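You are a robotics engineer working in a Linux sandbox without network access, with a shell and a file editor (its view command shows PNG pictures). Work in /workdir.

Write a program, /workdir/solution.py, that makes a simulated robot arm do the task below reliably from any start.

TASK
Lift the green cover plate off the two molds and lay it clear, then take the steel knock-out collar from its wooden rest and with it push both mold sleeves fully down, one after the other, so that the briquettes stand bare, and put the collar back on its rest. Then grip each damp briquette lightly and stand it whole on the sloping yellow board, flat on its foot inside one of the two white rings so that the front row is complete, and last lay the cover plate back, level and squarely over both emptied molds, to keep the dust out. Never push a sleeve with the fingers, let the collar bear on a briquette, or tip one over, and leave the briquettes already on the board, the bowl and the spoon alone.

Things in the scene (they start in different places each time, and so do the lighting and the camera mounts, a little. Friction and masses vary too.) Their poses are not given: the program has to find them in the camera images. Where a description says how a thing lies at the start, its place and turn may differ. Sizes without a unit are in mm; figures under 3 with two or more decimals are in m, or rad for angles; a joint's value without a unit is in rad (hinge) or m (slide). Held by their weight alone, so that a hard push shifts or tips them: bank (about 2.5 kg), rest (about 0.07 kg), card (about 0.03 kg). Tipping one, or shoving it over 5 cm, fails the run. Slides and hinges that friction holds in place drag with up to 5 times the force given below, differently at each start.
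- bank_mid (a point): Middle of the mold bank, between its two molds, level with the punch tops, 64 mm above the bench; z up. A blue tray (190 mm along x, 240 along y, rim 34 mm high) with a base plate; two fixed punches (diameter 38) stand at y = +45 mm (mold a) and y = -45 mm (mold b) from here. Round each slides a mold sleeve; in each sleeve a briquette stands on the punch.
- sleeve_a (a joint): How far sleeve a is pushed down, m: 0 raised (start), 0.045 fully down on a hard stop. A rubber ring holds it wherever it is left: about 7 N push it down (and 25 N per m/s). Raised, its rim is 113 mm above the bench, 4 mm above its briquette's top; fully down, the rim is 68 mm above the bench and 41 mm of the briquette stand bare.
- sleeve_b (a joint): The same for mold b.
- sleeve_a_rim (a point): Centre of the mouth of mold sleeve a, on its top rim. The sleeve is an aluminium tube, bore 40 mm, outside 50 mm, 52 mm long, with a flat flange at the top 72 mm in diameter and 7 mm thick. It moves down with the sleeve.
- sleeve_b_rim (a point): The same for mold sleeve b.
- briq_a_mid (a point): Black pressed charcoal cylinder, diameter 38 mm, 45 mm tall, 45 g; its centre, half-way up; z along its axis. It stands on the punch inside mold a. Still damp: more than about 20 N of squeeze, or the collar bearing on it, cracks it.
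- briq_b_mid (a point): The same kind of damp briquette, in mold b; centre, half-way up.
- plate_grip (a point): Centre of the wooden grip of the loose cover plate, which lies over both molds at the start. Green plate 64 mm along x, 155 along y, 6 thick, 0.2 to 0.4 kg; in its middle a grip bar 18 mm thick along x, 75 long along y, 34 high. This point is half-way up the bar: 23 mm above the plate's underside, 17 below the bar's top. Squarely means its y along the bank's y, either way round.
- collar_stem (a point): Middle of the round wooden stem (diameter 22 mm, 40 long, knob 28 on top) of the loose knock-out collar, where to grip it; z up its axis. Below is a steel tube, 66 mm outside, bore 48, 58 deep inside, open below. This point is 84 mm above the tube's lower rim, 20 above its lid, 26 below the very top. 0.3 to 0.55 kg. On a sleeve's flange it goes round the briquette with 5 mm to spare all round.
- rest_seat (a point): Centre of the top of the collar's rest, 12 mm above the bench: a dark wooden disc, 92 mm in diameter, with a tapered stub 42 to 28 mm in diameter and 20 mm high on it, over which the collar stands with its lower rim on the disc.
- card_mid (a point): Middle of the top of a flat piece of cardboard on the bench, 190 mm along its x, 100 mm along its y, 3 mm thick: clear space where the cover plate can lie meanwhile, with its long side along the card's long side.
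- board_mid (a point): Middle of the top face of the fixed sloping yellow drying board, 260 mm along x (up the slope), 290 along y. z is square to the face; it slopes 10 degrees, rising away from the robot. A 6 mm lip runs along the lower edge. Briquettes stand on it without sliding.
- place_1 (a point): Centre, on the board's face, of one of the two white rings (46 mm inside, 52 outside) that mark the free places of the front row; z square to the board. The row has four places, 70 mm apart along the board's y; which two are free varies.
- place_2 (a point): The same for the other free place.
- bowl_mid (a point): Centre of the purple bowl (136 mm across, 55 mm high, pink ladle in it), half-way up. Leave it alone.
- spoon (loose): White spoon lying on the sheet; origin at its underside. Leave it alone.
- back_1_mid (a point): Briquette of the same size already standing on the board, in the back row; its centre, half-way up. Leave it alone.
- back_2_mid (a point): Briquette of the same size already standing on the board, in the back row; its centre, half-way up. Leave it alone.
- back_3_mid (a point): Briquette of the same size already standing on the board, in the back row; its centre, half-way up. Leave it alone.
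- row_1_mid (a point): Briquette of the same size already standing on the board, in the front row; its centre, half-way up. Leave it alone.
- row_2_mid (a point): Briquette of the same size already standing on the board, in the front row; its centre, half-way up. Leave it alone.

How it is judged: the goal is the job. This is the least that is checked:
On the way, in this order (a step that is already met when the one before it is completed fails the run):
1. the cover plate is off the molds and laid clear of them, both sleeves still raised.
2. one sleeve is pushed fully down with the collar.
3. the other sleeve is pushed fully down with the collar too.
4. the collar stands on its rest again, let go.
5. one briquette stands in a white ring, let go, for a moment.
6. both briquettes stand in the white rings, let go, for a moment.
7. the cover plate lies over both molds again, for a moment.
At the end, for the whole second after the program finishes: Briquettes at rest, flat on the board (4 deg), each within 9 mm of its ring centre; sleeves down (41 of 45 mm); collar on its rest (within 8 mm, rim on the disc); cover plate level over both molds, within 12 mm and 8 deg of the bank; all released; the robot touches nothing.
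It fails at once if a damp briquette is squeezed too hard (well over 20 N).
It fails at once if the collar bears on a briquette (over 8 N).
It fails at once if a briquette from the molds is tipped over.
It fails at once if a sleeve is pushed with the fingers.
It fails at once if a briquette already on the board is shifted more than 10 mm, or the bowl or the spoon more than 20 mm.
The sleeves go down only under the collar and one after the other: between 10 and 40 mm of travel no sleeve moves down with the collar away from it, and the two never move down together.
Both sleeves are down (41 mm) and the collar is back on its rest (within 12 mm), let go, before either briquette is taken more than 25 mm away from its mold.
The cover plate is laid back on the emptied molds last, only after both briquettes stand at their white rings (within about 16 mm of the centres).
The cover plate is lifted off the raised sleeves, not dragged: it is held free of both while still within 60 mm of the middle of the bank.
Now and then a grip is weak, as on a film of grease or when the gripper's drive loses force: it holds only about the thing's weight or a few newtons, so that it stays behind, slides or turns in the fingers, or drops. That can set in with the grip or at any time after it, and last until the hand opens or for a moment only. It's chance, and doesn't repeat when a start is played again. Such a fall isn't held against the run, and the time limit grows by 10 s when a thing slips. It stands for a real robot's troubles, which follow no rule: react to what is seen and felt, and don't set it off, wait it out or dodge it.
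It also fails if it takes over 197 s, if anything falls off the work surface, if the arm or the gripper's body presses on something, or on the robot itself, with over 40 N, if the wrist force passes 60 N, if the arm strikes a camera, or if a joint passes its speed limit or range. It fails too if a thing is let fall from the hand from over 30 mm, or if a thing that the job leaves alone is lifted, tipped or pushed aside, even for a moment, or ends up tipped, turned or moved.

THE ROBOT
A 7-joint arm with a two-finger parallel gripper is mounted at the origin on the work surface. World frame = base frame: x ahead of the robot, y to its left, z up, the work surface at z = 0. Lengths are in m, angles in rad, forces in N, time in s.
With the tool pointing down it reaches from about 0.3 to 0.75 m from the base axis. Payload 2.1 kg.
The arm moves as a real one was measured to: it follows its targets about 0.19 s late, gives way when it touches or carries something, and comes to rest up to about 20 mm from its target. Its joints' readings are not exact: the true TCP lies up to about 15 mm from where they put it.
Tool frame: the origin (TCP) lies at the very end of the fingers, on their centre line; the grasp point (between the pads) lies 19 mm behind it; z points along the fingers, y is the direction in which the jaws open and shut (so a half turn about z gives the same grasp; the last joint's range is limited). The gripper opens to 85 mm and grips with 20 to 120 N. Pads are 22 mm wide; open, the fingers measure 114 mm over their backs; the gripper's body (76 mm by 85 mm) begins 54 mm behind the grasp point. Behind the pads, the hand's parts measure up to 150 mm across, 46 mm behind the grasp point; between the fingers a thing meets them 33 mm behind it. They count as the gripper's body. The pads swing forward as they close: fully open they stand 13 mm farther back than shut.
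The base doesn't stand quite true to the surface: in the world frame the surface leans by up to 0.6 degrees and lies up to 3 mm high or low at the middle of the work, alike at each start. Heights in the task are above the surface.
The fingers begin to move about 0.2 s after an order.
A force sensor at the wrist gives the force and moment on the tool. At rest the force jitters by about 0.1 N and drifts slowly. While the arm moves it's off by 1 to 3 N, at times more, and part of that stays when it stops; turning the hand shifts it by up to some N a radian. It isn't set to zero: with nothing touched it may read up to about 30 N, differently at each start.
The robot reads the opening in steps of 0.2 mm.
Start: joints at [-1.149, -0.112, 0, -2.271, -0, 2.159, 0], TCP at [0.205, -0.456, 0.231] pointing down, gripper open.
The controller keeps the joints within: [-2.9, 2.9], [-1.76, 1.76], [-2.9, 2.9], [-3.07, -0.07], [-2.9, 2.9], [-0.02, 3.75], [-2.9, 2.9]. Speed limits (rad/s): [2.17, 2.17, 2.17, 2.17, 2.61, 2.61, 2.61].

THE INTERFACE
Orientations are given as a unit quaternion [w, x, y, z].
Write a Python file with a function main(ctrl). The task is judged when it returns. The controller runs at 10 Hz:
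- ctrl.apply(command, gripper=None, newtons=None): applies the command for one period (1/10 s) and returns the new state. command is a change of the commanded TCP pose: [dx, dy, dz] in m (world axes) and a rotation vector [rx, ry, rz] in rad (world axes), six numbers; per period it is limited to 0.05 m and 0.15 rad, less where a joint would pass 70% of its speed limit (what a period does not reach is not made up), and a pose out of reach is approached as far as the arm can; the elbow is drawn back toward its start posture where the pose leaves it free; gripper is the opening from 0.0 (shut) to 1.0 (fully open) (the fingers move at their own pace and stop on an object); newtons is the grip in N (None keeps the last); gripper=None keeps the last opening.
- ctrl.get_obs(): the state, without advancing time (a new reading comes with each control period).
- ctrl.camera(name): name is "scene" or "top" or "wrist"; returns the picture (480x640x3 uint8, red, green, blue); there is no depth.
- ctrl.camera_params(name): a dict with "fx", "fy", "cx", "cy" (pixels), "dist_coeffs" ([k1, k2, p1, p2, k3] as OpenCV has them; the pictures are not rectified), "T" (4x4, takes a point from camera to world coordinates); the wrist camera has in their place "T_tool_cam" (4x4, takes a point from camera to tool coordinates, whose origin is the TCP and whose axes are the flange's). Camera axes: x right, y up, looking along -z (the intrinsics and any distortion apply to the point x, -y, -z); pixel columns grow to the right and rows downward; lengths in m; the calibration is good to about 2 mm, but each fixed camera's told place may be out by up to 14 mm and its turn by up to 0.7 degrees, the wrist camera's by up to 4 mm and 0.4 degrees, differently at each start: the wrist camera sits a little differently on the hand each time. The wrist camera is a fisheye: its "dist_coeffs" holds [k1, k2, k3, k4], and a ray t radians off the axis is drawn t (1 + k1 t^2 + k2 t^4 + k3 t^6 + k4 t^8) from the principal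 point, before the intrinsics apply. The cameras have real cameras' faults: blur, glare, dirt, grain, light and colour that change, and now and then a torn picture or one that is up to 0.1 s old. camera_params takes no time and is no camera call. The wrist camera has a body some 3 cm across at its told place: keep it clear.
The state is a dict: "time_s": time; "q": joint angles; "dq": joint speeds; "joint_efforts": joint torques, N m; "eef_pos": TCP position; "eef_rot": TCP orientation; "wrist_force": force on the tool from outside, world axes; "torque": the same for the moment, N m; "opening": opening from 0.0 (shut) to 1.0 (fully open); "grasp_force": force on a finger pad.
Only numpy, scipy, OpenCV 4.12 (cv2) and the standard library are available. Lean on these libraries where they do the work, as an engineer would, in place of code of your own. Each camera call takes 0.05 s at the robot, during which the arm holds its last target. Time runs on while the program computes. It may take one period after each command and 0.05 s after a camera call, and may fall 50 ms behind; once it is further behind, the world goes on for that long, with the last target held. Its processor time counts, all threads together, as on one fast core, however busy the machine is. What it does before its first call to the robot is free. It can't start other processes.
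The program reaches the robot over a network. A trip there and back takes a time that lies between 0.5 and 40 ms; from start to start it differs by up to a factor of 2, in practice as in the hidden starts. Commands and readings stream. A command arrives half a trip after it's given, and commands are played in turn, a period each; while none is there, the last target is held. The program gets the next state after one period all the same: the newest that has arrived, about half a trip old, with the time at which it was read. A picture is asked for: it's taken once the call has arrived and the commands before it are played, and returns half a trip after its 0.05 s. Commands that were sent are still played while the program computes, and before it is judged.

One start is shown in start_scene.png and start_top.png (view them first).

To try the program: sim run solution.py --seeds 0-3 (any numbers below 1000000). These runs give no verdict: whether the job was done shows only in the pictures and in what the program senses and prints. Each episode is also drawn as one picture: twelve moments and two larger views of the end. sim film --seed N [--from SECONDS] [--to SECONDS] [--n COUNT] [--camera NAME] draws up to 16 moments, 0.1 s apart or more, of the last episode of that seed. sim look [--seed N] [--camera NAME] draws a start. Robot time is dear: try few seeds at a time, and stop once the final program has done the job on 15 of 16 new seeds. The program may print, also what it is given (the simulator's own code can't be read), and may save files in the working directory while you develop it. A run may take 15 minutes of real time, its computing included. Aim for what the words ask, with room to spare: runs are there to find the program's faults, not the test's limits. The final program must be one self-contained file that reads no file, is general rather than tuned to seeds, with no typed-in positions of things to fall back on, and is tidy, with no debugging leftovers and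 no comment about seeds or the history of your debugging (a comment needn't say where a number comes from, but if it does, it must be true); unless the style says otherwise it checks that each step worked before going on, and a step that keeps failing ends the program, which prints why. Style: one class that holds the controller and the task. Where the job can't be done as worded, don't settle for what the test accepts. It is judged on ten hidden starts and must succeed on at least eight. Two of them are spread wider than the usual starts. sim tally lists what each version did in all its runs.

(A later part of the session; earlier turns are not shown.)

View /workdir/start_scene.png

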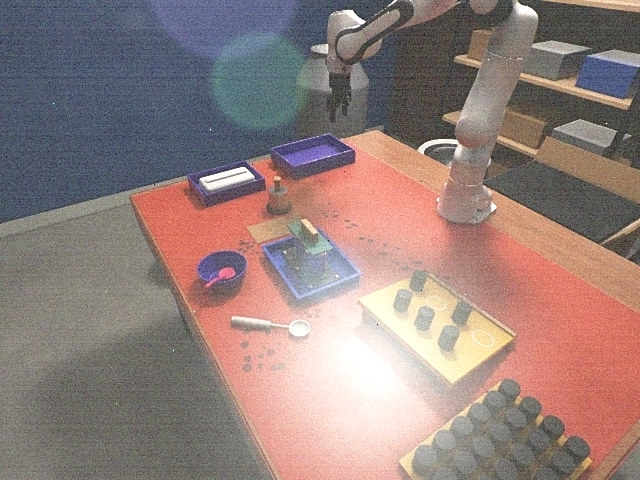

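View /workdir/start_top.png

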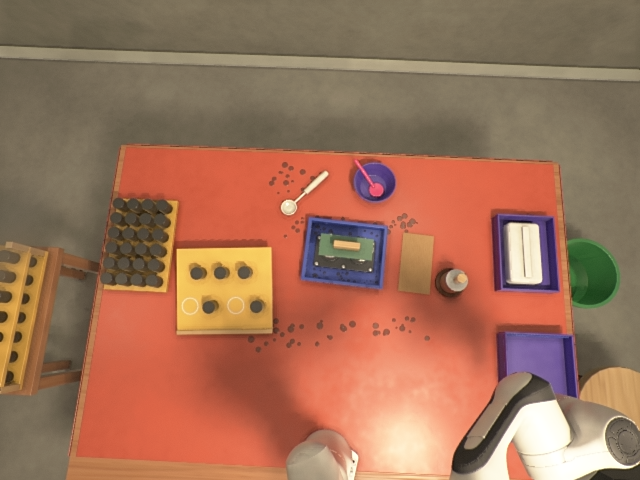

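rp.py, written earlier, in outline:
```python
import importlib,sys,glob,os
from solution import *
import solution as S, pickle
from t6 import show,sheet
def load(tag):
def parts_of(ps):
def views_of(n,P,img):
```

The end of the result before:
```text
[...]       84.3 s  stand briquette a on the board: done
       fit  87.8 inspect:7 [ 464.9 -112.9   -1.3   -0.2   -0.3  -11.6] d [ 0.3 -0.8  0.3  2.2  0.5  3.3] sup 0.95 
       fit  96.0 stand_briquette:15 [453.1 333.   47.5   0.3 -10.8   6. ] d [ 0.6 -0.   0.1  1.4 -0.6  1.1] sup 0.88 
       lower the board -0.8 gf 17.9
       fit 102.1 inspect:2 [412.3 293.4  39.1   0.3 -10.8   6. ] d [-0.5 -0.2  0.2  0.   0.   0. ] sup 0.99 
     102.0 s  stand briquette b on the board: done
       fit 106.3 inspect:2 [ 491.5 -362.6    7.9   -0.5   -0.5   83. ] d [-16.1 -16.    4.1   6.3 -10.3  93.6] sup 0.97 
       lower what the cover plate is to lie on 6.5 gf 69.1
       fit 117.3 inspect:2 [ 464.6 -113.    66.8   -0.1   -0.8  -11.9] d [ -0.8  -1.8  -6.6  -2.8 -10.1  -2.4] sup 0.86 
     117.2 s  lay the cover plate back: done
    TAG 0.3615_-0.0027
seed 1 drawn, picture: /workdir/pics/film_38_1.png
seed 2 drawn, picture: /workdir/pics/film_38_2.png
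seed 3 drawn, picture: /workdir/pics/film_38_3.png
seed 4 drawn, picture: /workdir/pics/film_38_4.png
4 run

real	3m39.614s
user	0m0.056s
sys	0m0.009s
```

```bash
cd /workdir; cat > t11.py <<'E'
from rp import *
for tag in sys.argv[1:]:
    P,log,notes=pickle.load(open(f'd/run_{tag}.pkl','rb'));print(tag);last=-9;out=[]
    g=notes[0]['g']
    for i,goal,fn,ld in g:
        o=log[i][3]
        if ld and abs(o['grasp_force']-last)>max(2,.15*last): out.append('%.1f:%.0fN/%.1f'%(o['time_s'],o['grasp_force'],o['opening']*85));last=o['grasp_force']
    print('  ',' '.join(out))
    print('   max pinch',max(l[3]['grasp_force'] for l in log if 35<l[3]['opening']*85<41 and l[3]['time_s']>66))
    ks=[k for k in range(1,len(g)) if g[k][2]=='push_sleeve' and g[k-1][2]!='push_sleeve']
    for k in ks:
        E=[];z0=log[g[k][0]][3]['eef_pos'][2]
        for i,goal,fn,ld in g[k:]:
            o=log[i][3]
            if o['eef_pos'][2]>z0+.001 and len(E)>30:break
            T=pose(o['eef_pos'],Rotation.from_quat(o['eef_rot'],scalar_first=True).as_rotvec())
            E.append(np.r_[(inv(g[k][1])@T@at(z=.064))[:2,3]*1e3,o['wrist_force']-log[g[k][0]-15][3]['wrist_force']])
        E=np.array(E);print('   push rim dev',E.min(0)[:2],E.max(0)[:2],'F mid',E[20,2:],'max',np.abs(E).max(0)[2:])
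E
python3 t11.py $(grep TAG o1.txt | awk '{print $2}')
```

View /workdir/pics/film_38_1.png

```text
0.3431_0.0277
   7.7:69N/16.8 30.5:8N/24.0 36.2:6N/24.2 36.7:9N/24.0 40.2:6N/24.5 41.5:9N/24.0 49.8:12N/24.2 49.9:9N/24.5 50.7:6N/24.5 52.0:9N/24.0 75.7:16N/37.3 110.5:70N/16.5
   max pinch 17.055931985378265
   push rim dev [-0.9 -0.6] [1.5 1.6] F mid [ 0.6  0.9 10.6] max [ 1.1  1.9 19.1]
   push rim dev [-1.5 -0.9] [1.8 1.6] F mid [ 0.4  1.4 10.4] max [ 1.3  2.5 19.4]
0.3480_-0.0048
   8.0:69N/16.8 30.0:88N/21.4 78.5:17N/37.3 116.0:47N/17.0 116.1:37N/17.2
   max pinch 17.35246628522873
   push rim dev [-2.2 -0.3] [1.9 0.8] F mid [-1.9  0.3 11.1] max [ 4.9  1.6 19.5]
   push rim dev [-1.2 -0.7] [2.2 1.4] F mid [-1.3  1.1 10.8] max [ 4.2  2.9 21. ]
0.3761_-0.0080
   7.5:70N/16.8 31.6:88N/21.4 79.6:16N/37.3 115.5:70N/16.5
   max pinch 16.528902053833008
   push rim dev [-1.2 -0.3] [1.8 1. ] F mid [-1.1  0.2 10.2] max [ 4.9  1.2 21.2]
   push rim dev [-0.5 -0.7] [1.4 1.8] F mid [-0.2  1.3 10.7] max [ 3.2  2.5 20.4]
0.3615_-0.0027
   7.9:69N/16.8 8.1:52N/17.0 29.8:88N/21.4 74.4:18N/37.3 109.8:69N/16.8
   max pinch 18.456826508045197
   push rim dev [-1.2 -0.5] [1.8 0.4] F mid [-1.4  0.3 10.8] max [ 5.2  0.5 22.4]
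   push rim dev [-0.8 -0.2] [1.7 0.5] F mid [ 0.6 -0.5 10.7] max [ 2.7  1.  22.8]
```

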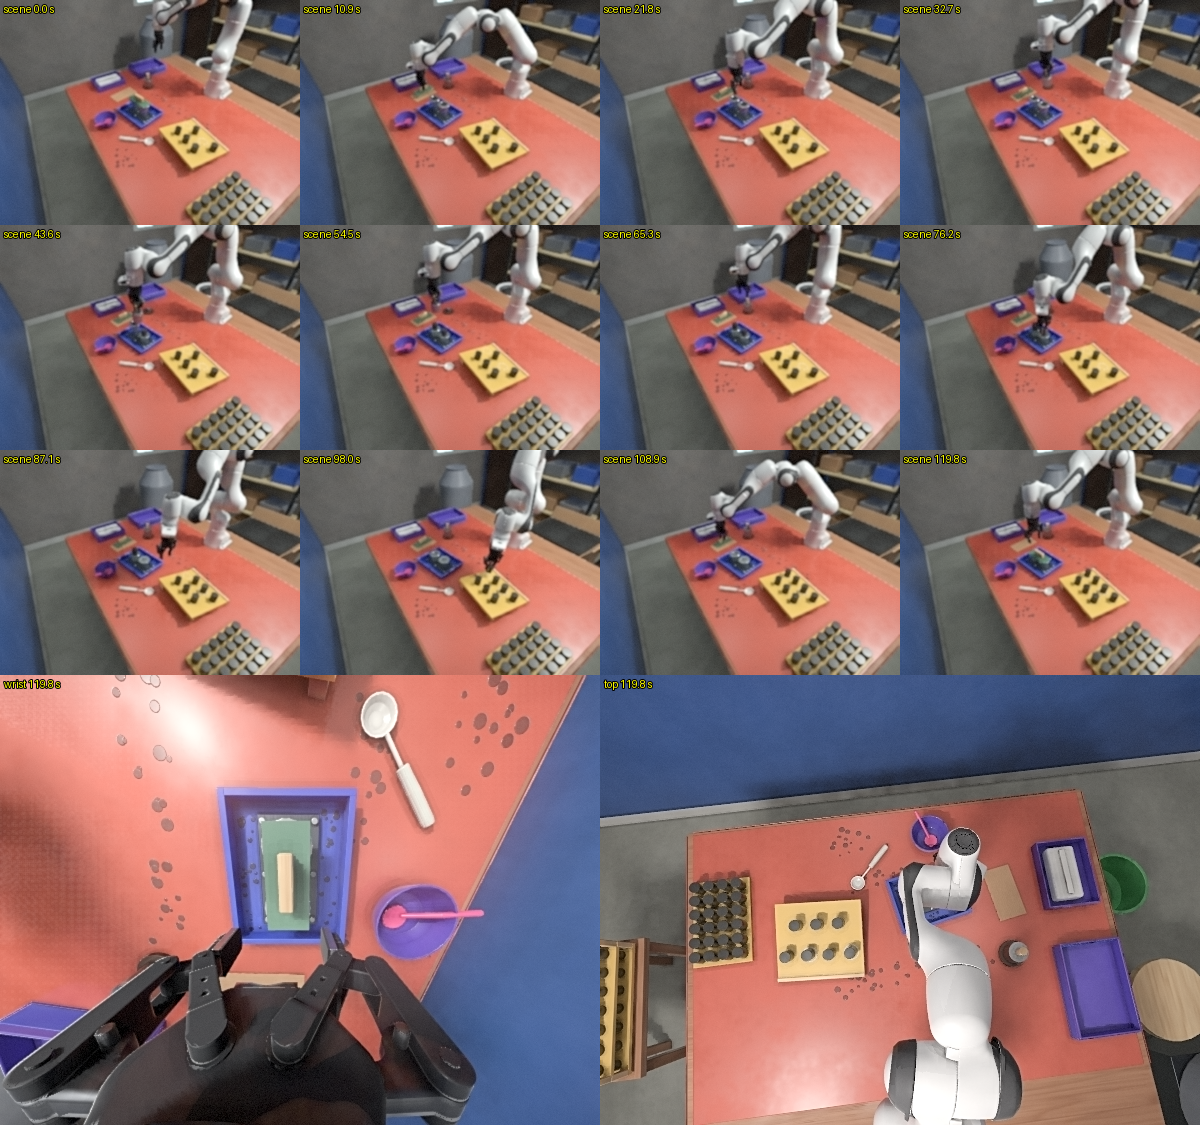

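```bash
cd /workdir; cat > x5.py <<'E'

_step1=BriquetteJob.step; _grip1=BriquetteJob.grip
G=dict(n=0,left=0,done=set())
def _grip(self,name,*a,**k):
    _grip1(self,name,*a,**k);G['start']=self.tool;G[name]=G.get(name,0)+1
def _step(self,goal,gain=.2,pressing=False):
    plan={'0.3512':'A','0.3260':'B','0.3514':'C','0.3754':'D'}['%.4f'%self.lens['top']['T'][0,3]]
    if self.load and not G['left']:
        n=self.load.name;d=gap(self.tool,G['start']);up=self.tool[2,3]-G['start'][2,3];late=len(self.pushed)==2
        ev={'A':[('p',n=='cover plate' and not late and d>.13,6),('b',n=='briquette',16)],
            'B':[('c',n=='collar',22),('p',n=='cover plate' and late and gap(self.tool,self.bank)<.004 and self.tool[2,3]<.11,6)],
            'C':[('p',n=='cover plate' and up>.012,6),('b',n=='briquette' and d>.2 and (inv(self.board)@self.tool)[2,3]<.035,6)],
            'D':[('p',n=='cover plate' and not late and d>.2,6),('b',n=='briquette' and d>.17,6)]}[plan]
        for k,c,m in ev:
            if c and k not in G['done']: G['done'].add(k);G['left']=m;self.say('INJECT '+n)
    if G['left']:
        G['left']-=1
        if self.load:
            c=self.ctrl;ap=c.apply;w=(self.load.width+.012)/.085
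            c.apply=lambda cmd,gripper=None,newtons=None:ap(cmd,w if G['left'] else 0.,newtons)
            try:_step1(self,goal,gain,pressing)
            finally:del c.apply
            return
    if plan=='B' and pressing and G.get('hard') is None and len(self.pushed)==1 and (inv(self.flanges[MOLDS[1]])@self.tool)[2,3]>.044:
        G['hard']=1;f0=self.state['wrist_force']
        for k in list(range(14))+list(range(14,-1,-1)):
            _step1(self,goal@at(z=.003*k),.15,True);print('   hard',(twist_between(goal,self.tool)*1e3).round(1),(self.state['wrist_force']-f0).round(1))
    _step1(self,goal,gain,pressing)
BriquetteJob.step=_step;BriquetteJob.grip=_grip
E
cat solution.py x4.py x5.py rec.py dev_tail.py > e7.py; time sim run e7.py --seeds 5,7,12,14 > o2.txt; grep -v "survey:\|aim_collar\|stand_briq" o2.txt
```

```text
seed 5: stopped at 52.88 s: the arm or the gripper's body pressed on something with over 40 N (gripper body on collar_c12) (52.88 s, 3.08 s of it while the program computed)
  peaks (forces smoothed over 0.04 s; joint_speed as a share of its limit): {'wrist_N': 16.53, 'joint_speed': 0.65}
  printed:
       fit   4.3 inspect:2 [595.2 -36.1 114.4  -0.6  -0.3  -7.1] d [  7.2  -5.4   1.4 -10.8  -4.7 -15.7] sup 0.98 
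       9.7 s  INJECT cover plate
      10.6 s  lay the cover plate aside: the cover plate slipped from the fingers
       fit  16.0 cover plate:2 [564.4 -68.  107.5  -3.5   1.5  -6.7] d [-30.8 -31.9  -6.8 -46.5  38.8   6.8] sup 0.23 
       fit  16.1 cover plate:2 [ 618.2 -239.1   -3.4   -0.4   -0.5   49.4] d [  35.6   36.2   -4.7    2.8  -11.2 -198.1] sup 0.16 
       fit  16.2 cover plate:2 [ 615.6 -181.7    5.1   -3.2    0.9   57.6] d [ 33.   33.6   3.7 -42.6 -39.7 -54. ] sup 0.14 
       fit  16.4 cover plate:2 [ 616.  -177.3   11.5    2.6   -3.7   54.9] d [  33.4  -22.     2.2   78.3    3.9 -100.8] sup 0.16 
       fit  16.5 cover plate:2 [ 641.8 -257.8   11.     4.3   -0.5   47.2] d [  -0.8   17.5    9.6   51.    55.3 -235.7] sup 0.25 
       fit  16.6 cover plate:2 [ 649.  -202.2   11.3    5.1   -4.1   45. ] d [   6.4   13.2   10.   110.7   28.  -272. ] sup 0.59 
       fit  16.7 cover plate:2 [ 631.4 -182.4    3.3   -1.3   -9.5   44.7] d [ -11.2  -27.    -6.1  119.  -119.1 -281.8] sup 0.39 
       fit  16.9 cover plate:2 [ 691.5 -241.     0.8    0.3   -1.3   57.4] d [-11.1  34.3  -0.6  22.5  -8.1 -57.6] sup 0.19 
       fit  17.0 cover plate:2 [ 674.3 -227.3   -1.2   -1.    -3.6   49.8] d [ -28.3  -11.9   -2.6   42.7  -50.3 -191.3] sup 0.29 
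       fit  17.2 cover plate:2 [ 715.7 -185.1   -5.6    7.2   -3.6   60.7] d [ 13.1 -29.8  -7.  115.5  79.4   3.5] sup 0.17 
       fit  18.7 inspect:2 [ 648.2 -198.4   22.2    5.4   -4.8   45.3] d [-0.8  3.7 10.9 13.6 -5.   5.5] sup 0.63 
       lower what the cover plate is to lie on 10.6 gf 68.7
      29.2 s  lay the cover plate aside: done
       fit  36.1 calibrate:7 [594.7 -37.2   1.3  -0.2  -0.6  -7.1] d [ -0.7  -2.1  -0.1  -5.2 -10.2 -16.7] sup 0.97 [ 2.3  0.6 -0.  -0.7 -1.  -0. ]
      36.0 s  measure the molds: done
       fit  38.8 inspect:4 [ 515.5 -260.3   10.5   -0.3   -0.6   -7.1] d [ 0.3 -8.9 -2.8 -0.6  0.5 -0. ] sup 0.99 
       lower the collar's lid 3.1 gf 1.6
    TAG 0.3512_0.0040
seed 7: ran (146.87 s, 3.23 s of it while the program computed)
  peaks (forces smoothed over 0.04 s; joint_speed as a share of its limit): {'wrist_N': 36.95, 'joint_speed': 0.67}
  printed:
       fit   4.0 inspect:2 [467.5 -88.8 116.4  -0.7   0.3  -8. ] d [  2.7  -5.9   3.4 -10.9   6.7 -29.7] sup 0.92 
       lower what the cover plate is to lie on 0.8 gf 68.3
      14.8 s  lay the cover plate aside: done
       fit  21.7 calibrate:7 [469.5 -87.1   3.2  -0.2  -0.4  -8.1] d [  2.    0.6  -0.2  -4.   -5.8 -23. ] sup 0.98 [-1.1 -1.3 -0.  -1.4 -2.6 -0.2]
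      21.6 s  measure the molds: done
       fit  24.9 inspect:4 [ 544.1 -427.3   13.1   -0.2   -0.3   -8.1] d [ -2.6 -13.3  -2.3  -0.6   0.6  -0. ] sup 0.90 
       lower the collar's lid 0.9 gf 1.0
      32.5 s  INJECT collar
      35.0 s  push sleeve a: the collar slipped from the fingers
       fit  41.4 collar:4 [ 540.7 -430.3   14.6   -0.3   -0.3   -8.1] d [-3.4 -3.1 -1.2 -0.6  0.8 -0. ] sup 1.00 
       fit  41.4 collar:4 [ 514.5 -506.1    5.9   -0.2   -0.3   -8.1] d [ 30.2 -18.5   1.    0.1   0.3  -0. ] sup 0.16 
       fit  41.5 collar:4 [ 517.9 -433.7    0.3   -0.2   -0.3   -8.1] d [33.6 -6.1 -4.4  0.2  0.2 -0. ] sup 0.16 
       fit  41.5 collar:4 [ 516.6 -392.9   -0.8   -0.2   -0.4   -8.1] d [ 32.4 -25.3  -5.2  -0.1   0.1   0. ] sup 0.21 
       fit  41.6 collar:4 [ 517.1 -505.7   10.5   -0.2   -0.4   -8.1] d [-27.1 -18.1   5.3   0.3  -0.    0. ] sup 0.24 
       fit  41.6 collar:4 [ 540.9 -430.4   13.3   -0.2   -0.3   -8.1] d [-3.4 -2.8  8.2 -0.8  0.9 -0. ] sup 1.00 
       fit  41.7 collar:4 [ 531.3 -354.    -1.3   -0.2   -0.4   -8.1] d [-12.9  13.6  -6.1  -0.1  -0.4  -0. ] sup 0.25 
       fit  41.7 collar:4 [ 631.1 -494.2    5.7   -0.2   -0.4   -8.1] d [26.9 -6.7  0.1  0.4  0.   0. ] sup 0.16 
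       fit  41.8 collar:4 [ 570.3 -404.7    3.    -0.2   -0.4   -8.1] d [-34.   22.9  -2.3  -0.3   0.1   0. ] sup 0.18 
       fit  41.8 collar:4 [ 617.  -348.1    4.3   -0.2   -0.3   -8.1] d [12.8 19.5 -0.8 -0.   0.2  0. ] sup 0.26 
       fit  43.1 inspect:4 [ 541.3 -429.8   12.8   -0.2   -0.3   -8.1] d [ 0.6  0.5 -1.9 -0.2  0.3  0. ] sup 0.99 
       lower the collar's lid 1.1 gf 1.6
      64.1 s  push sleeve a: done
       hard [ 0.2  0.2 26.3 -0.8 -0.8 -0.1] [-3.8  0.7  7.1]
       hard [ 0.2  0.2 26.3 -0.5 -0.8 -0.1] [-3.8  0.7  8.2]
       hard [ 0.1  0.2 26.3 -0.4 -0.8 -0.1] [-3.7  0.5  9.5]
       hard [ 0.1  0.2 26.2 -0.4 -0.6 -0.1] [-3.5  0.6 10.8]
       hard [ 0.   0.2 26.1 -0.4 -0.6 -0.1] [-3.4  0.5 12.4]
       hard [-0.   0.3 26.1 -0.4 -0.6 -0. ] [-3.4  0.8 13.8]
       hard [-0.1  0.3 26.  -0.4 -0.6 -0. ] [-3.5  0.5 15.3]
       hard [-0.1  0.3 26.  -0.4 -0.6 -0.1] [-3.2  0.8 16.7]
       hard [-0.1  0.3 26.  -0.4 -0.5 -0. ] [-2.9  0.6 17.8]
       hard [-0.2  0.3 25.9 -0.4 -0.4 -0. ] [-3.2  0.6 19.6]
       hard [-0.2  0.3 25.9 -0.4 -0.3 -0.1] [-3.6  0.6 21.6]
       hard [-0.2  0.3 25.8 -0.3 -0.2 -0.1] [-3.8  0.9 23.5]
       hard [-0.2  0.3 25.8 -0.3 -0.1 -0.1] [-4.   1.  25.2]
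       hard [-0.2  0.3 25.7 -0.3  0.  -0. ] [-4.1  1.  27.1]
       hard [-0.3  0.3 25.6 -0.3  0.1 -0.1] [-4.4  1.  28.9]
       hard [-0.3  0.3 25.6 -0.3  0.2 -0.1] [-4.6  1.2 30.2]
       hard [-0.3  0.3 25.6 -0.3  0.2 -0.1] [-4.6  1.2 30.2]
       hard [-0.3  0.3 25.6 -0.3  0.2 -0.1] [-4.5  1.2 29.9]
       hard [-0.3  0.3 25.6 -0.3  0.1 -0.1] [-4.1  1.3 28.4]
       hard [-0.3  0.3 25.7 -0.3  0.  -0. ] [-4.   1.2 26.4]
       hard [-0.2  0.3 25.7 -0.4 -0.1 -0.1] [-3.7  1.1 24.6]
       hard [-0.2  0.3 25.8 -0.4 -0.2 -0. ] [-3.4  1.1 22.8]
       hard [-0.2  0.3 25.8 -0.4 -0.2 -0.1] [-3.   1.  20.7]
       hard [-0.2  0.3 25.9 -0.4 -0.3 -0.1] [-2.7  1.1 19. ]
       hard [-0.2  0.3 25.9 -0.5 -0.4 -0.1] [-2.5  0.9 17.4]
       hard [-0.2  0.2 25.9 -0.5 -0.5 -0.1] [-2.   1.2 15.4]
       hard [-0.1  0.2 26.  -0.5 -0.6 -0.1] [-1.8  0.7 13.5]
       hard [-0.1  0.2 26.  -0.6 -0.7 -0.1] [-1.8  0.8 12. ]
       hard [-0.1  0.2 26.1 -0.6 -0.8 -0.1] [-1.5  0.8 10.2]
      78.6 s  push sleeve b: done
       fit  82.2 return_collar:1 [ 538.1 -428.4   16.8   -0.2   -0.3   -8.1] d [-6.  -1.1  1.   0.   0.   0. ] sup 0.34 
       lower the collar's rest 0.0 gf 88.7
       fit  91.9 inspect:4 [ 546.3 -427.8   12.9   -0.2   -0.5   -7.9] d [ 0.1  0.1 -3.  -0.1  0.1 -0. ] sup 0.99 
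      91.8 s  return the collar: done
       fit  96.2 inspect:15 [615.4 305.6  51.1   0.2 -10.9   5.4] d [  9.2   3.1  -2.3   4.6 -15.5 -30. ] sup 0.89 
      96.0 s  measure the board: done
       fit  99.0 inspect:9 [469.4 -85.8   3.4  -0.   -0.8  -8.1] d [-0.4  1.7 -0.8  2.  -5.1 -2.2] sup 0.96 
       lower the board 0.2 gf 16.7
       fit 112.8 inspect:2 [559.2 407.5  44.3   0.3 -11.    5.4] d [-0.6 -0.8  0.3  0.   0.   0. ] sup 0.78 
     112.8 s  stand briquette a on the board: done
       fit 116.2 inspect:7 [469.9 -86.6   2.5   0.1  -0.7  -8. ] d [ 0.5 -0.8 -0.9  1.9  0.5  0.4] sup 0.95 
       lower the board -1.5 gf 17.0
       fit 130.4 inspect:2 [574.1 267.2  43.8   0.3 -11.1   5.4] d [-0.8 -1.4  0.3  0.   0.   0. ] sup 0.88 
     130.3 s  stand briquette b on the board: done
       fit 134.4 inspect:2 [ 602.2 -310.5    6.9    0.1    0.9   77.5] d [  3.6  20.3  -0.7 -12.4   6.5   6.4] sup 0.95 
     142.7 s  INJECT cover plate
       lower what the cover plate is to lie on 11.0 gf 0.0
       fit 145.5 inspect:2 [470.5 -87.   69.7  -0.1  -0.4  -7.7] d [ -0.7  -0.7 -11.3  -4.7  11.8   5.5] sup 0.87 
     145.4 s  lay the cover plate back: done
    TAG 0.3260_0.0026
seed 12: ran (133.07 s, 4.45 s of it while the program computed)
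  peaks (forces smoothed over 0.04 s; joint_speed as a share of its limit): {'wrist_N': 17.6, 'joint_speed': 0.7}
  printed:
       fit   4.9 inspect:2 [ 481.2 -111.2  117.3   -0.2   -0.1   -9.6] d [  4.5 -17.5   4.3  -3.9  -1.5 -17.9] sup 0.88 
       8.9 s  INJECT cover plate
       9.8 s  lay the cover plate aside: the cover plate slipped from the fingers
       fit  16.2 cover plate:2 [ 482.8 -112.7  117.2    0.2   -0.1   -9.6] d [ 1.6 -1.5 -0.   7.6 -0.9 -0.4] sup 0.84 
       fit  16.4 cover plate:2 [ 398.6 -151.6   23.9   -0.6   -0.1   -9.6] d [-24.6  21.2  11.6 -10.4  -0.3   1.8] sup 0.34 
       fit  16.5 cover plate:2 [ 395.9 -148.9   10.6    4.     0.1   -9.8] d [-27.3 -36.   -1.7  69.9 -10.1  -2.5] sup 0.27 
       fit  16.6 cover plate:2 [415.9 -24.5   6.    2.1  -1.  -11.1] d [ -7.2  28.3  -6.3  32.4 -24.4 -25.1] sup 0.41 
       fit  16.7 cover plate:2 [ 478.9 -138.8  113.1    0.     0.3   -9.7] d [-4.3 34.  -4.1  1.6  4.4 -1.2] sup 0.51 
       fit  16.9 cover plate:2 [ 482.8 -112.7  117.2    0.3   -0.1   -9.6] d [-0.3  0.1 -0.1  4.2 -3.1  0.8] sup 0.84 
       fit  17.0 cover plate:2 [489.6 -77.6 111.8  -1.4  -0.2  -9.8] d [  6.4 -24.8  -5.5 -25.    0.4  -3.2] sup 0.47 
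       fit  17.2 cover plate:2 [ 542.1 -173.1   30.2    4.    -0.8   -8.7] d [ -1.1  -0.3  17.9  66.1 -25.1  17.2] sup 0.49 
       fit  17.3 cover plate:2 [557.5 -90.   26.1   2.1   0.   -8.6] d [14.4 22.8 13.8 37.  -5.6 17.8] sup 0.48 
       fit  17.4 cover plate:2 [565.1 -64.4  18.8  -9.6  -0.4 -13.6] d [  22.   -11.5    6.5 -164.8   26.5  -69.3] sup 0.47 
       fit  19.5 inspect:2 [ 483.  -113.4  122.6   -0.5   -0.    -9.8] d [  0.2  -0.7   5.4 -12.2   3.7  -3.2] sup 0.93 
       lower what the cover plate is to lie on 6.8 gf 68.6
      30.5 s  lay the cover plate aside: done
       fit  37.2 calibrate:7 [ 482.6 -111.4    5.1   -0.1   -0.3   -9.6] d [  1.4  -1.3   0.9  -2.6  -5.4 -21. ] sup 0.96 [ 0.8  0.4  0.   3.9 -0.8 -0. ]
      37.0 s  measure the molds: done
       fit  39.5 inspect:4 [ 323.  -318.6   12.9   -0.2   -0.3   -9.6] d [-3.4 -7.2 -3.4 -1.1 -0.1 -0. ] sup 0.86 
       lower the collar's lid -0.1 gf 1.0
      58.1 s  push sleeve a: done
      69.7 s  push sleeve b: done
       fit  72.4 return_collar:1 [ 322.7 -315.6   15.8   -0.2   -0.3   -9.6] d [-0.3  3.1  1.4  0.   0.   0. ] sup 0.63 
       lower the collar's rest 0.2 gf 88.1
       fit  80.6 inspect:4 [ 323.9 -319.4   12.6   -0.3   -0.5   -9.6] d [-0.1 -0.1 -2.1 -1.1  0.3 -0. ] sup 0.95 
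      80.6 s  return the collar: done
       fit  84.1 inspect:15 [596.2 214.4  52.8  -0.  -10.4   4.3] d [  5.6   2.2  -1.5   0.1  -7.8 -22.7] sup 0.89 
      84.0 s  measure the board: done
       fit  86.9 inspect:9 [ 481.6 -109.8    4.3   -0.2   -0.5   -9.6] d [-1.9  2.7  0.1 -0.9 -0.4  0.3] sup 0.90 
      96.3 s  INJECT briquette
       lower the board 3.5 gf 20.4
       fit  99.7 inspect:2 [547.8 244.4  44.6  -0.  -10.5   4.5] d [-0.4 -3.4  0.3  0.   0.   0. ] sup 0.74 
      99.7 s  stand briquette a on the board: done
       fit 102.5 inspect:7 [ 482.7 -111.2    4.8   -0.2   -0.5   -9.8] d [ 1.1 -1.3  0.5  1.4 -0.4 -3.8] sup 0.97 
       lower the board -0.1 gf 16.1
       fit 115.7 inspect:2 [560.2 107.4  43.6   0.  -10.5   4.6] d [-1.2 -0.4  0.2  0.   0.   0. ] sup 0.95 
     115.7 s  stand briquette b on the board: done
       fit 119.5 inspect:2 [ 602.2 -411.4    7.2   -0.    -0.4  110.9] d [ -1.8 -19.   -6.6   6.    0.9  42. ] sup 0.82 
       lower what the cover plate is to lie on 0.4 gf 69.4
       fit 131.7 inspect:2 [ 482.7 -113.    70.6    0.    -0.7   -9.9] d [-1.3 -2.3 -1.3  4.   2.4 -2. ] sup 0.92 
     131.7 s  lay the cover plate back: done
    TAG 0.3514_0.0191
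seed 14: ran (31.77 s, 6.44 s of it while the program computed)
  peaks (forces smoothed over 0.04 s; joint_speed as a share of its limit): {'wrist_N': 3.99, 'joint_speed': 0.66}
  printed:
       fit   5.3 inspect:2 [ 643.4 -172.4  116.5   -0.     0.     7.2] d [  0.3 -25.4   3.5  -0.8   0.2 -34.6] sup 0.90 
       9.9 s  INJECT cover plate
      10.8 s  lay the cover plate aside: the cover plate slipped from the fingers
       fit  16.3 cover plate:2 [ 661.6 -158.8  132.8    1.1   -0.3    5.2] d [ 18.2  13.6  16.3  20.9  -3.  -34.7] sup 0.21 
       fit  16.4 cover plate:2 [ 468.6 -410.7   -4.2   -4.4    6.2   73.1] d [  19.3   33.7   -7.7 -128.7  -35.   122.6] sup 0.23 
       fit  16.6 cover plate:2 [ 472.  -407.2    5.7   -5.     4.4   73.1] d [  22.7  -22.8    2.2 -103.2  -55.8  120.8] sup 0.19 
       fit  16.6 cover plate:2 [ 435.3 -338.4    0.4   -0.2    0.4   68.5] d [-14.  -14.   -3.2  -7.9   0.4  37.8] sup 0.22 
       fit  16.8 cover plate:2 [ 511.3 -410.6    0.3    0.5    0.8   77.4] d [  2.   33.8  -3.2 -10.9  12.  192.5] sup 0.24 
       fit  16.9 cover plate:2 [ 475.3 -408.2    4.1   -0.8    4.1   72.6] d [-34.  -23.8   0.5 -72.3  11.9 110. ] sup 0.20 
       fit  17.1 cover plate:2 [ 491.2 -360.6    8.4   -2.1   -2.6   71.2] d [-18.2 -36.2   4.9  28.9 -50.8  83. ] sup 0.28 
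       fit  17.2 cover plate:2 [ 537.6 -478.4    6.5   -0.1   -1.6   55.1] d [ -31.7  -34.     3.    24.1  -15.8 -196.3] sup 0.11 
       fit  17.3 cover plate:2 [ 548.8 -415.    14.1    0.4   -3.    73.6] d [-20.5 -30.6  10.5  51.6 -11.2 126. ] sup 0.18 
       fit  17.4 cover plate:2 [ 605.  -298.9    7.4    1.3   -2.3   54.7] d [  35.7   25.5    3.9   45.2   -0.2 -202.1] sup 0.05 
      16.1 s  lay the cover plate aside: the cover plate is not to be seen upright after its fall
       fit  22.7 cover plate:2 [ 666.4 -157.6  127.7    0.5    0.5    3. ] d [ 23.   14.9  11.2   8.1   8.5 -72.1] sup 0.21 
       fit  22.9 cover plate:2 [ 469.4 -410.4   -2.6   -5.3    5.9   73.1] d [  20.1   34.    -6.2 -128.3  -51.1  123.3] sup 0.24 
       fit  23.0 cover plate:2 [ 472.5 -406.4    8.    -4.6    3.    72.2] d [ 23.2 -22.    4.4 -77.3 -56.1 104.7] sup 0.22 
       fit  23.2 cover plate:2 [ 437.1 -339.5    4.1   -1.8   -0.7   68.8] d [-12.2 -15.1   0.5  -0.8 -34.1  42.1] sup 0.23 
       fit  23.4 cover plate:2 [ 510.8 -409.2    2.2    0.6   -0.8   77.3] d [  1.5  35.2  -1.3  17.1   6.2 191.8] sup 0.24 
       fit  23.5 cover plate:2 [ 476.2 -408.5    3.1    0.2    3.7   72.7] d [-33.1 -24.1  -0.4 -59.1  25.6 110.1] sup 0.19 
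       fit  23.6 cover plate:2 [ 490.9 -360.6    9.9   -1.5   -0.4   71.2] d [-18.4 -36.2   6.4  -2.6 -27.9  84.6] sup 0.28 
       fit  23.9 cover plate:2 [ 536.9 -478.     7.     0.2   -2.1   53.2] d [ -32.4  -33.6    3.4   34.1  -16.  -229. ] sup 0.10 
       fit  24.0 cover plate:2 [ 548.3 -414.6   15.9   -0.3   -2.5   74.5] d [-21.  -30.2  12.3  39.4 -18.9 141.4] sup 0.16 
       fit  24.1 cover plate:2 [ 599.  -299.7   16.     1.9    1.    54.6] d [  29.7   24.7   12.5    1.1   38.6 -205.7] sup 0.09 
      22.4 s  lay the cover plate aside: the cover plate is not to be seen upright after its fall
       fit  29.2 cover plate:2 [ 667.8 -153.6  126.3    0.9   -0.1    3.2] d [ 24.4  18.8   9.7  17.   -0.2 -70. ] sup 0.21 
       fit  29.3 cover plate:2 [ 469.1 -410.5   -2.    -4.9    6.1   73.2] d [  19.8   33.9   -5.6 -129.2  -43.4  123.6] sup 0.22 
       fit  29.5 cover plate:2 [ 472.9 -406.7    7.3   -5.1    3.7   71.9] d [ 23.6 -22.3   3.8 -91.8 -59.6 100. ] sup 0.20 
       fit  29.6 cover plate:2 [ 437.3 -340.     5.4   -0.8    0.1   68.6] d [-12.  -15.6   1.8  -6.6 -12.3  39.6] sup 0.23 
       fit  29.7 cover plate:2 [ 510.2 -408.6    5.     1.6   -1.1   77.1] d [  0.9  35.8   1.4  27.4  19.8 187.2] sup 0.25 
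       fit  29.9 cover plate:2 [ 476.3 -408.5    5.1    1.6    4.2   72.1] d [-33.  -24.1   1.6 -58.7  52.9  99.4] sup 0.20 
       fit  30.0 cover plate:2 [ 491.1 -360.8   11.2   -1.    -1.4   71.3] d [-18.2 -36.4   7.6  17.  -25.6  85.7] sup 0.28 
       fit  30.1 cover plate:2 [ 535.4 -475.2   10.9   -0.1   -2.1   53.4] d [ -33.9  -30.8    7.3   29.8  -20.2 -225.6] sup 0.10 
       fit  30.3 cover plate:2 [ 548.6 -415.2   14.1   -0.2   -2.7   74.1] d [-20.7 -30.8  10.6  42.4 -19.8 135. ] sup 0.17 
       fit  30.5 cover plate:2 [ 597.5 -298.2   10.2    1.5    0.2   54.4] d [  28.2   26.2    6.7   10.4   23.9 -209.2] sup 0.08 
      29.1 s  lay the cover plate aside: the cover plate is not to be seen upright after its fall
    Stopped: 'lay the cover plate aside' failed 4 times
    TAG 0.3754_0.0265
seed 5 drawn, picture: /workdir/pics/film_42_5.png
seed 7 drawn, picture: /workdir/pics/film_42_7.png
seed 12 drawn, picture: /workdir/pics/film_42_12.png
seed 14 drawn, picture: /workdir/pics/film_42_14.png
4 run

real	4m4.786s
user	0m0.029s
sys	0m0.022s
```

```bash
cd /workdir; cat > t12.py <<'E'
from rp import *
P,log,notes=pickle.load(open('d/run_0.3512_0.0040.pkl','rb'))
for c,g,n,o in log:
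    if 41.8<o['time_s']<46 or o['time_s']>51: print('%.1f'%o['time_s'],g,n,'z %.1f'%(o['eef_pos'][2]*1e3),'op %.1f gf %.1f'%(o['opening']*85,o['grasp_force']),o['wrist_force'])
I=[]
for t in('0.3512_0.0040','0.3754_0.0265'):
    img=load(t)[3];I+=[img[k][2][...,::-1] for k in(6,9,12)]
sheet(I,3,'m1.png')
E
python3 t12.py
```

View /workdir/m1.png

```text
41.8 None None z 77.6 op 41.9 gf 1.2 [-1.3 -8.6  1.4]
41.9 None None z 77.6 op 41.9 gf 1.7 [-1.  -8.7  1.8]
42.0 None None z 77.6 op 41.9 gf 1.6 [-1.1 -8.5  1.8]
42.1 None None z 77.6 op 41.9 gf 1.6 [-1.2 -8.6  2. ]
42.2 None None z 77.6 op 41.9 gf 1.6 [-1.3 -8.5  1.8]
42.3 None None z 77.7 op 41.9 gf 0.3 [-0.5 -9.1 -0.7]
42.4 None None z 77.7 op 41.9 gf 0.0 [-0.  -9.4 -1.6]
42.5 None None z 77.7 op 41.9 gf 0.0 [-0.1 -9.1 -1.5]
42.6 None None z 77.8 op 41.9 gf 0.0 [-0.1 -9.2 -1.4]
42.7 None None z 78.0 op 41.9 gf 0.0 [-0.2 -9.1 -1.4]
42.8 None None z 78.3 op 41.9 gf 0.0 [-0.3 -9.1 -1.4]
42.9 None None z 78.9 op 41.9 gf 0.0 [-0.1 -9.4 -1.5]
43.0 None None z 79.4 op 41.9 gf 0.0 [ 0.2 -9.1 -1.5]
43.1 None None z 79.9 op 41.9 gf 0.0 [-0.2 -9.2 -1.6]
43.2 None None z 80.2 op 41.9 gf 0.0 [-0.1 -9.4 -1.5]
43.3 None None z 80.4 op 41.9 gf 0.0 [ 0.1 -9.1 -1.7]
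43.4 0.4343849015015842 90 z 80.3 op 41.9 gf 0.0 [ 0.  -9.2 -1.7]
43.5 0.37556137208981955 90 z 80.3 op 41.9 gf 0.0 [-0.1 -9.3 -1.5]
43.6 0.3167378426780549 90 z 80.3 op 37.0 gf 0.0 [-0.1 -9.1 -1.7]
43.7 0.2823529411764706 90 z 80.3 op 31.9 gf 0.0 [ 0.  -9.2 -1.8]
43.8 0.2588235294117647 90 z 80.3 op 27.0 gf 0.0 [-0.  -9.1 -1.7]
43.9 0.2117647058823529 90 z 80.3 op 24.2 gf 6.6 [ 0.3 -9.  -1.7]
44.0 0.0 90 z 80.4 op 22.8 gf 39.5 [-0.3 -9.2 -1.2]
44.1 0.0 90 z 80.5 op 21.4 gf 87.7 [-0.2 -9.1 -1.3]
44.2 0.0 90 z 80.5 op 21.4 gf 87.7 [-0.3 -9.3 -1.1]
44.3 None None z 80.5 op 21.4 gf 87.7 [-0.3 -9.3 -2.6]
44.4 None None z 80.7 op 21.4 gf 87.9 [-0.  -9.2 -6.4]
44.5 None None z 81.7 op 21.4 gf 87.9 [-0.2 -9.2 -6.5]
44.6 None None z 84.5 op 21.4 gf 87.9 [ 0.1 -9.  -6.5]
44.7 None None z 89.2 op 21.4 gf 87.9 [ 0.4 -9.6 -6.5]
44.8 None None z 94.7 op 21.4 gf 87.9 [ 0.4 -9.4 -6.1]
44.9 None None z 100.3 op 21.4 gf 87.9 [-0.2 -8.7 -6. ]
45.0 None None z 105.1 op 21.4 gf 87.9 [-0.1 -9.  -6.3]
45.1 None None z 108.7 op 21.4 gf 87.9 [ 0.2 -9.2 -6.3]
45.2 None None z 114.6 op 21.4 gf 87.9 [-0.6 -9.1 -7.6]
45.3 None None z 126.6 op 21.4 gf 87.9 [-0.3 -9.4 -7. ]
45.4 None None z 145.6 op 21.4 gf 87.9 [ 1.4 -8.9 -7.5]
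45.5 None None z 168.7 op 21.4 gf 87.9 [ 0.1 -8.6 -5.9]
45.6 None None z 191.4 op 21.4 gf 87.9 [ 0.4 -9.7 -5. ]
45.7 None None z 208.6 op 21.4 gf 87.9 [  0.4 -10.5  -3.3]
45.8 None None z 216.9 op 21.4 gf 87.9 [-0.5 -9.9 -4.2]
45.9 None None z 217.9 op 21.4 gf 88.0 [ -0.9 -10.8  -5. ]
51.1 None None z 182.8 op 21.4 gf 88.1 [-2.7 -9.3  3.8]
51.2 None None z 182.2 op 21.4 gf 88.1 [-1.9 -9.5  4.3]
51.3 None None z 181.0 op 21.4 gf 88.3 [-1.8 -9.3  4.6]
51.4 None None z 179.0 op 21.4 gf 88.3 [-1.7 -9.5  4.3]
51.5 None None z 176.3 op 21.4 gf 88.3 [-1.7 -9.2  4.4]
51.6 None None z 173.0 op 21.4 gf 88.3 [-1.3 -9.2  4.5]
51.7 None None z 169.7 op 21.4 gf 88.3 [-1.  -9.1  5.3]
51.8 None None z 166.5 op 21.4 gf 88.3 [-1.1 -8.8  4.6]
51.9 None None z 163.3 op 21.4 gf 88.3 [-1.4 -9.   4.6]
52.0 None None z 160.2 op 21.4 gf 88.4 [-1.6 -9.1  4.8]
52.1 None None z 157.2 op 21.4 gf 88.4 [-1.9 -9.4  4.8]
52.2 None None z 154.1 op 21.4 gf 88.4 [-1.5 -9.3  4.6]
52.3 None None z 151.0 op 21.4 gf 88.4 [-1.7 -9.4  4.7]
52.4 None None z 148.0 op 21.4 gf 88.4 [-1.3 -9.1  4.7]
52.5 None None z 144.9 op 21.4 gf 88.4 [-1.7 -9.   4.5]
52.6 None None z 141.9 op 21.4 gf 88.4 [-2.2 -9.6  4.5]
52.7 None None z 138.9 op 21.4 gf 88.4 [-2.1 -9.1  4.6]
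52.8 None None z 137.2 op 20.7 gf 86.2 [ -1.  -11.8   3.5]
52.9 None None z 136.7 op 20.3 gf 101.0 [-8.5 -8.5 16. ]
```

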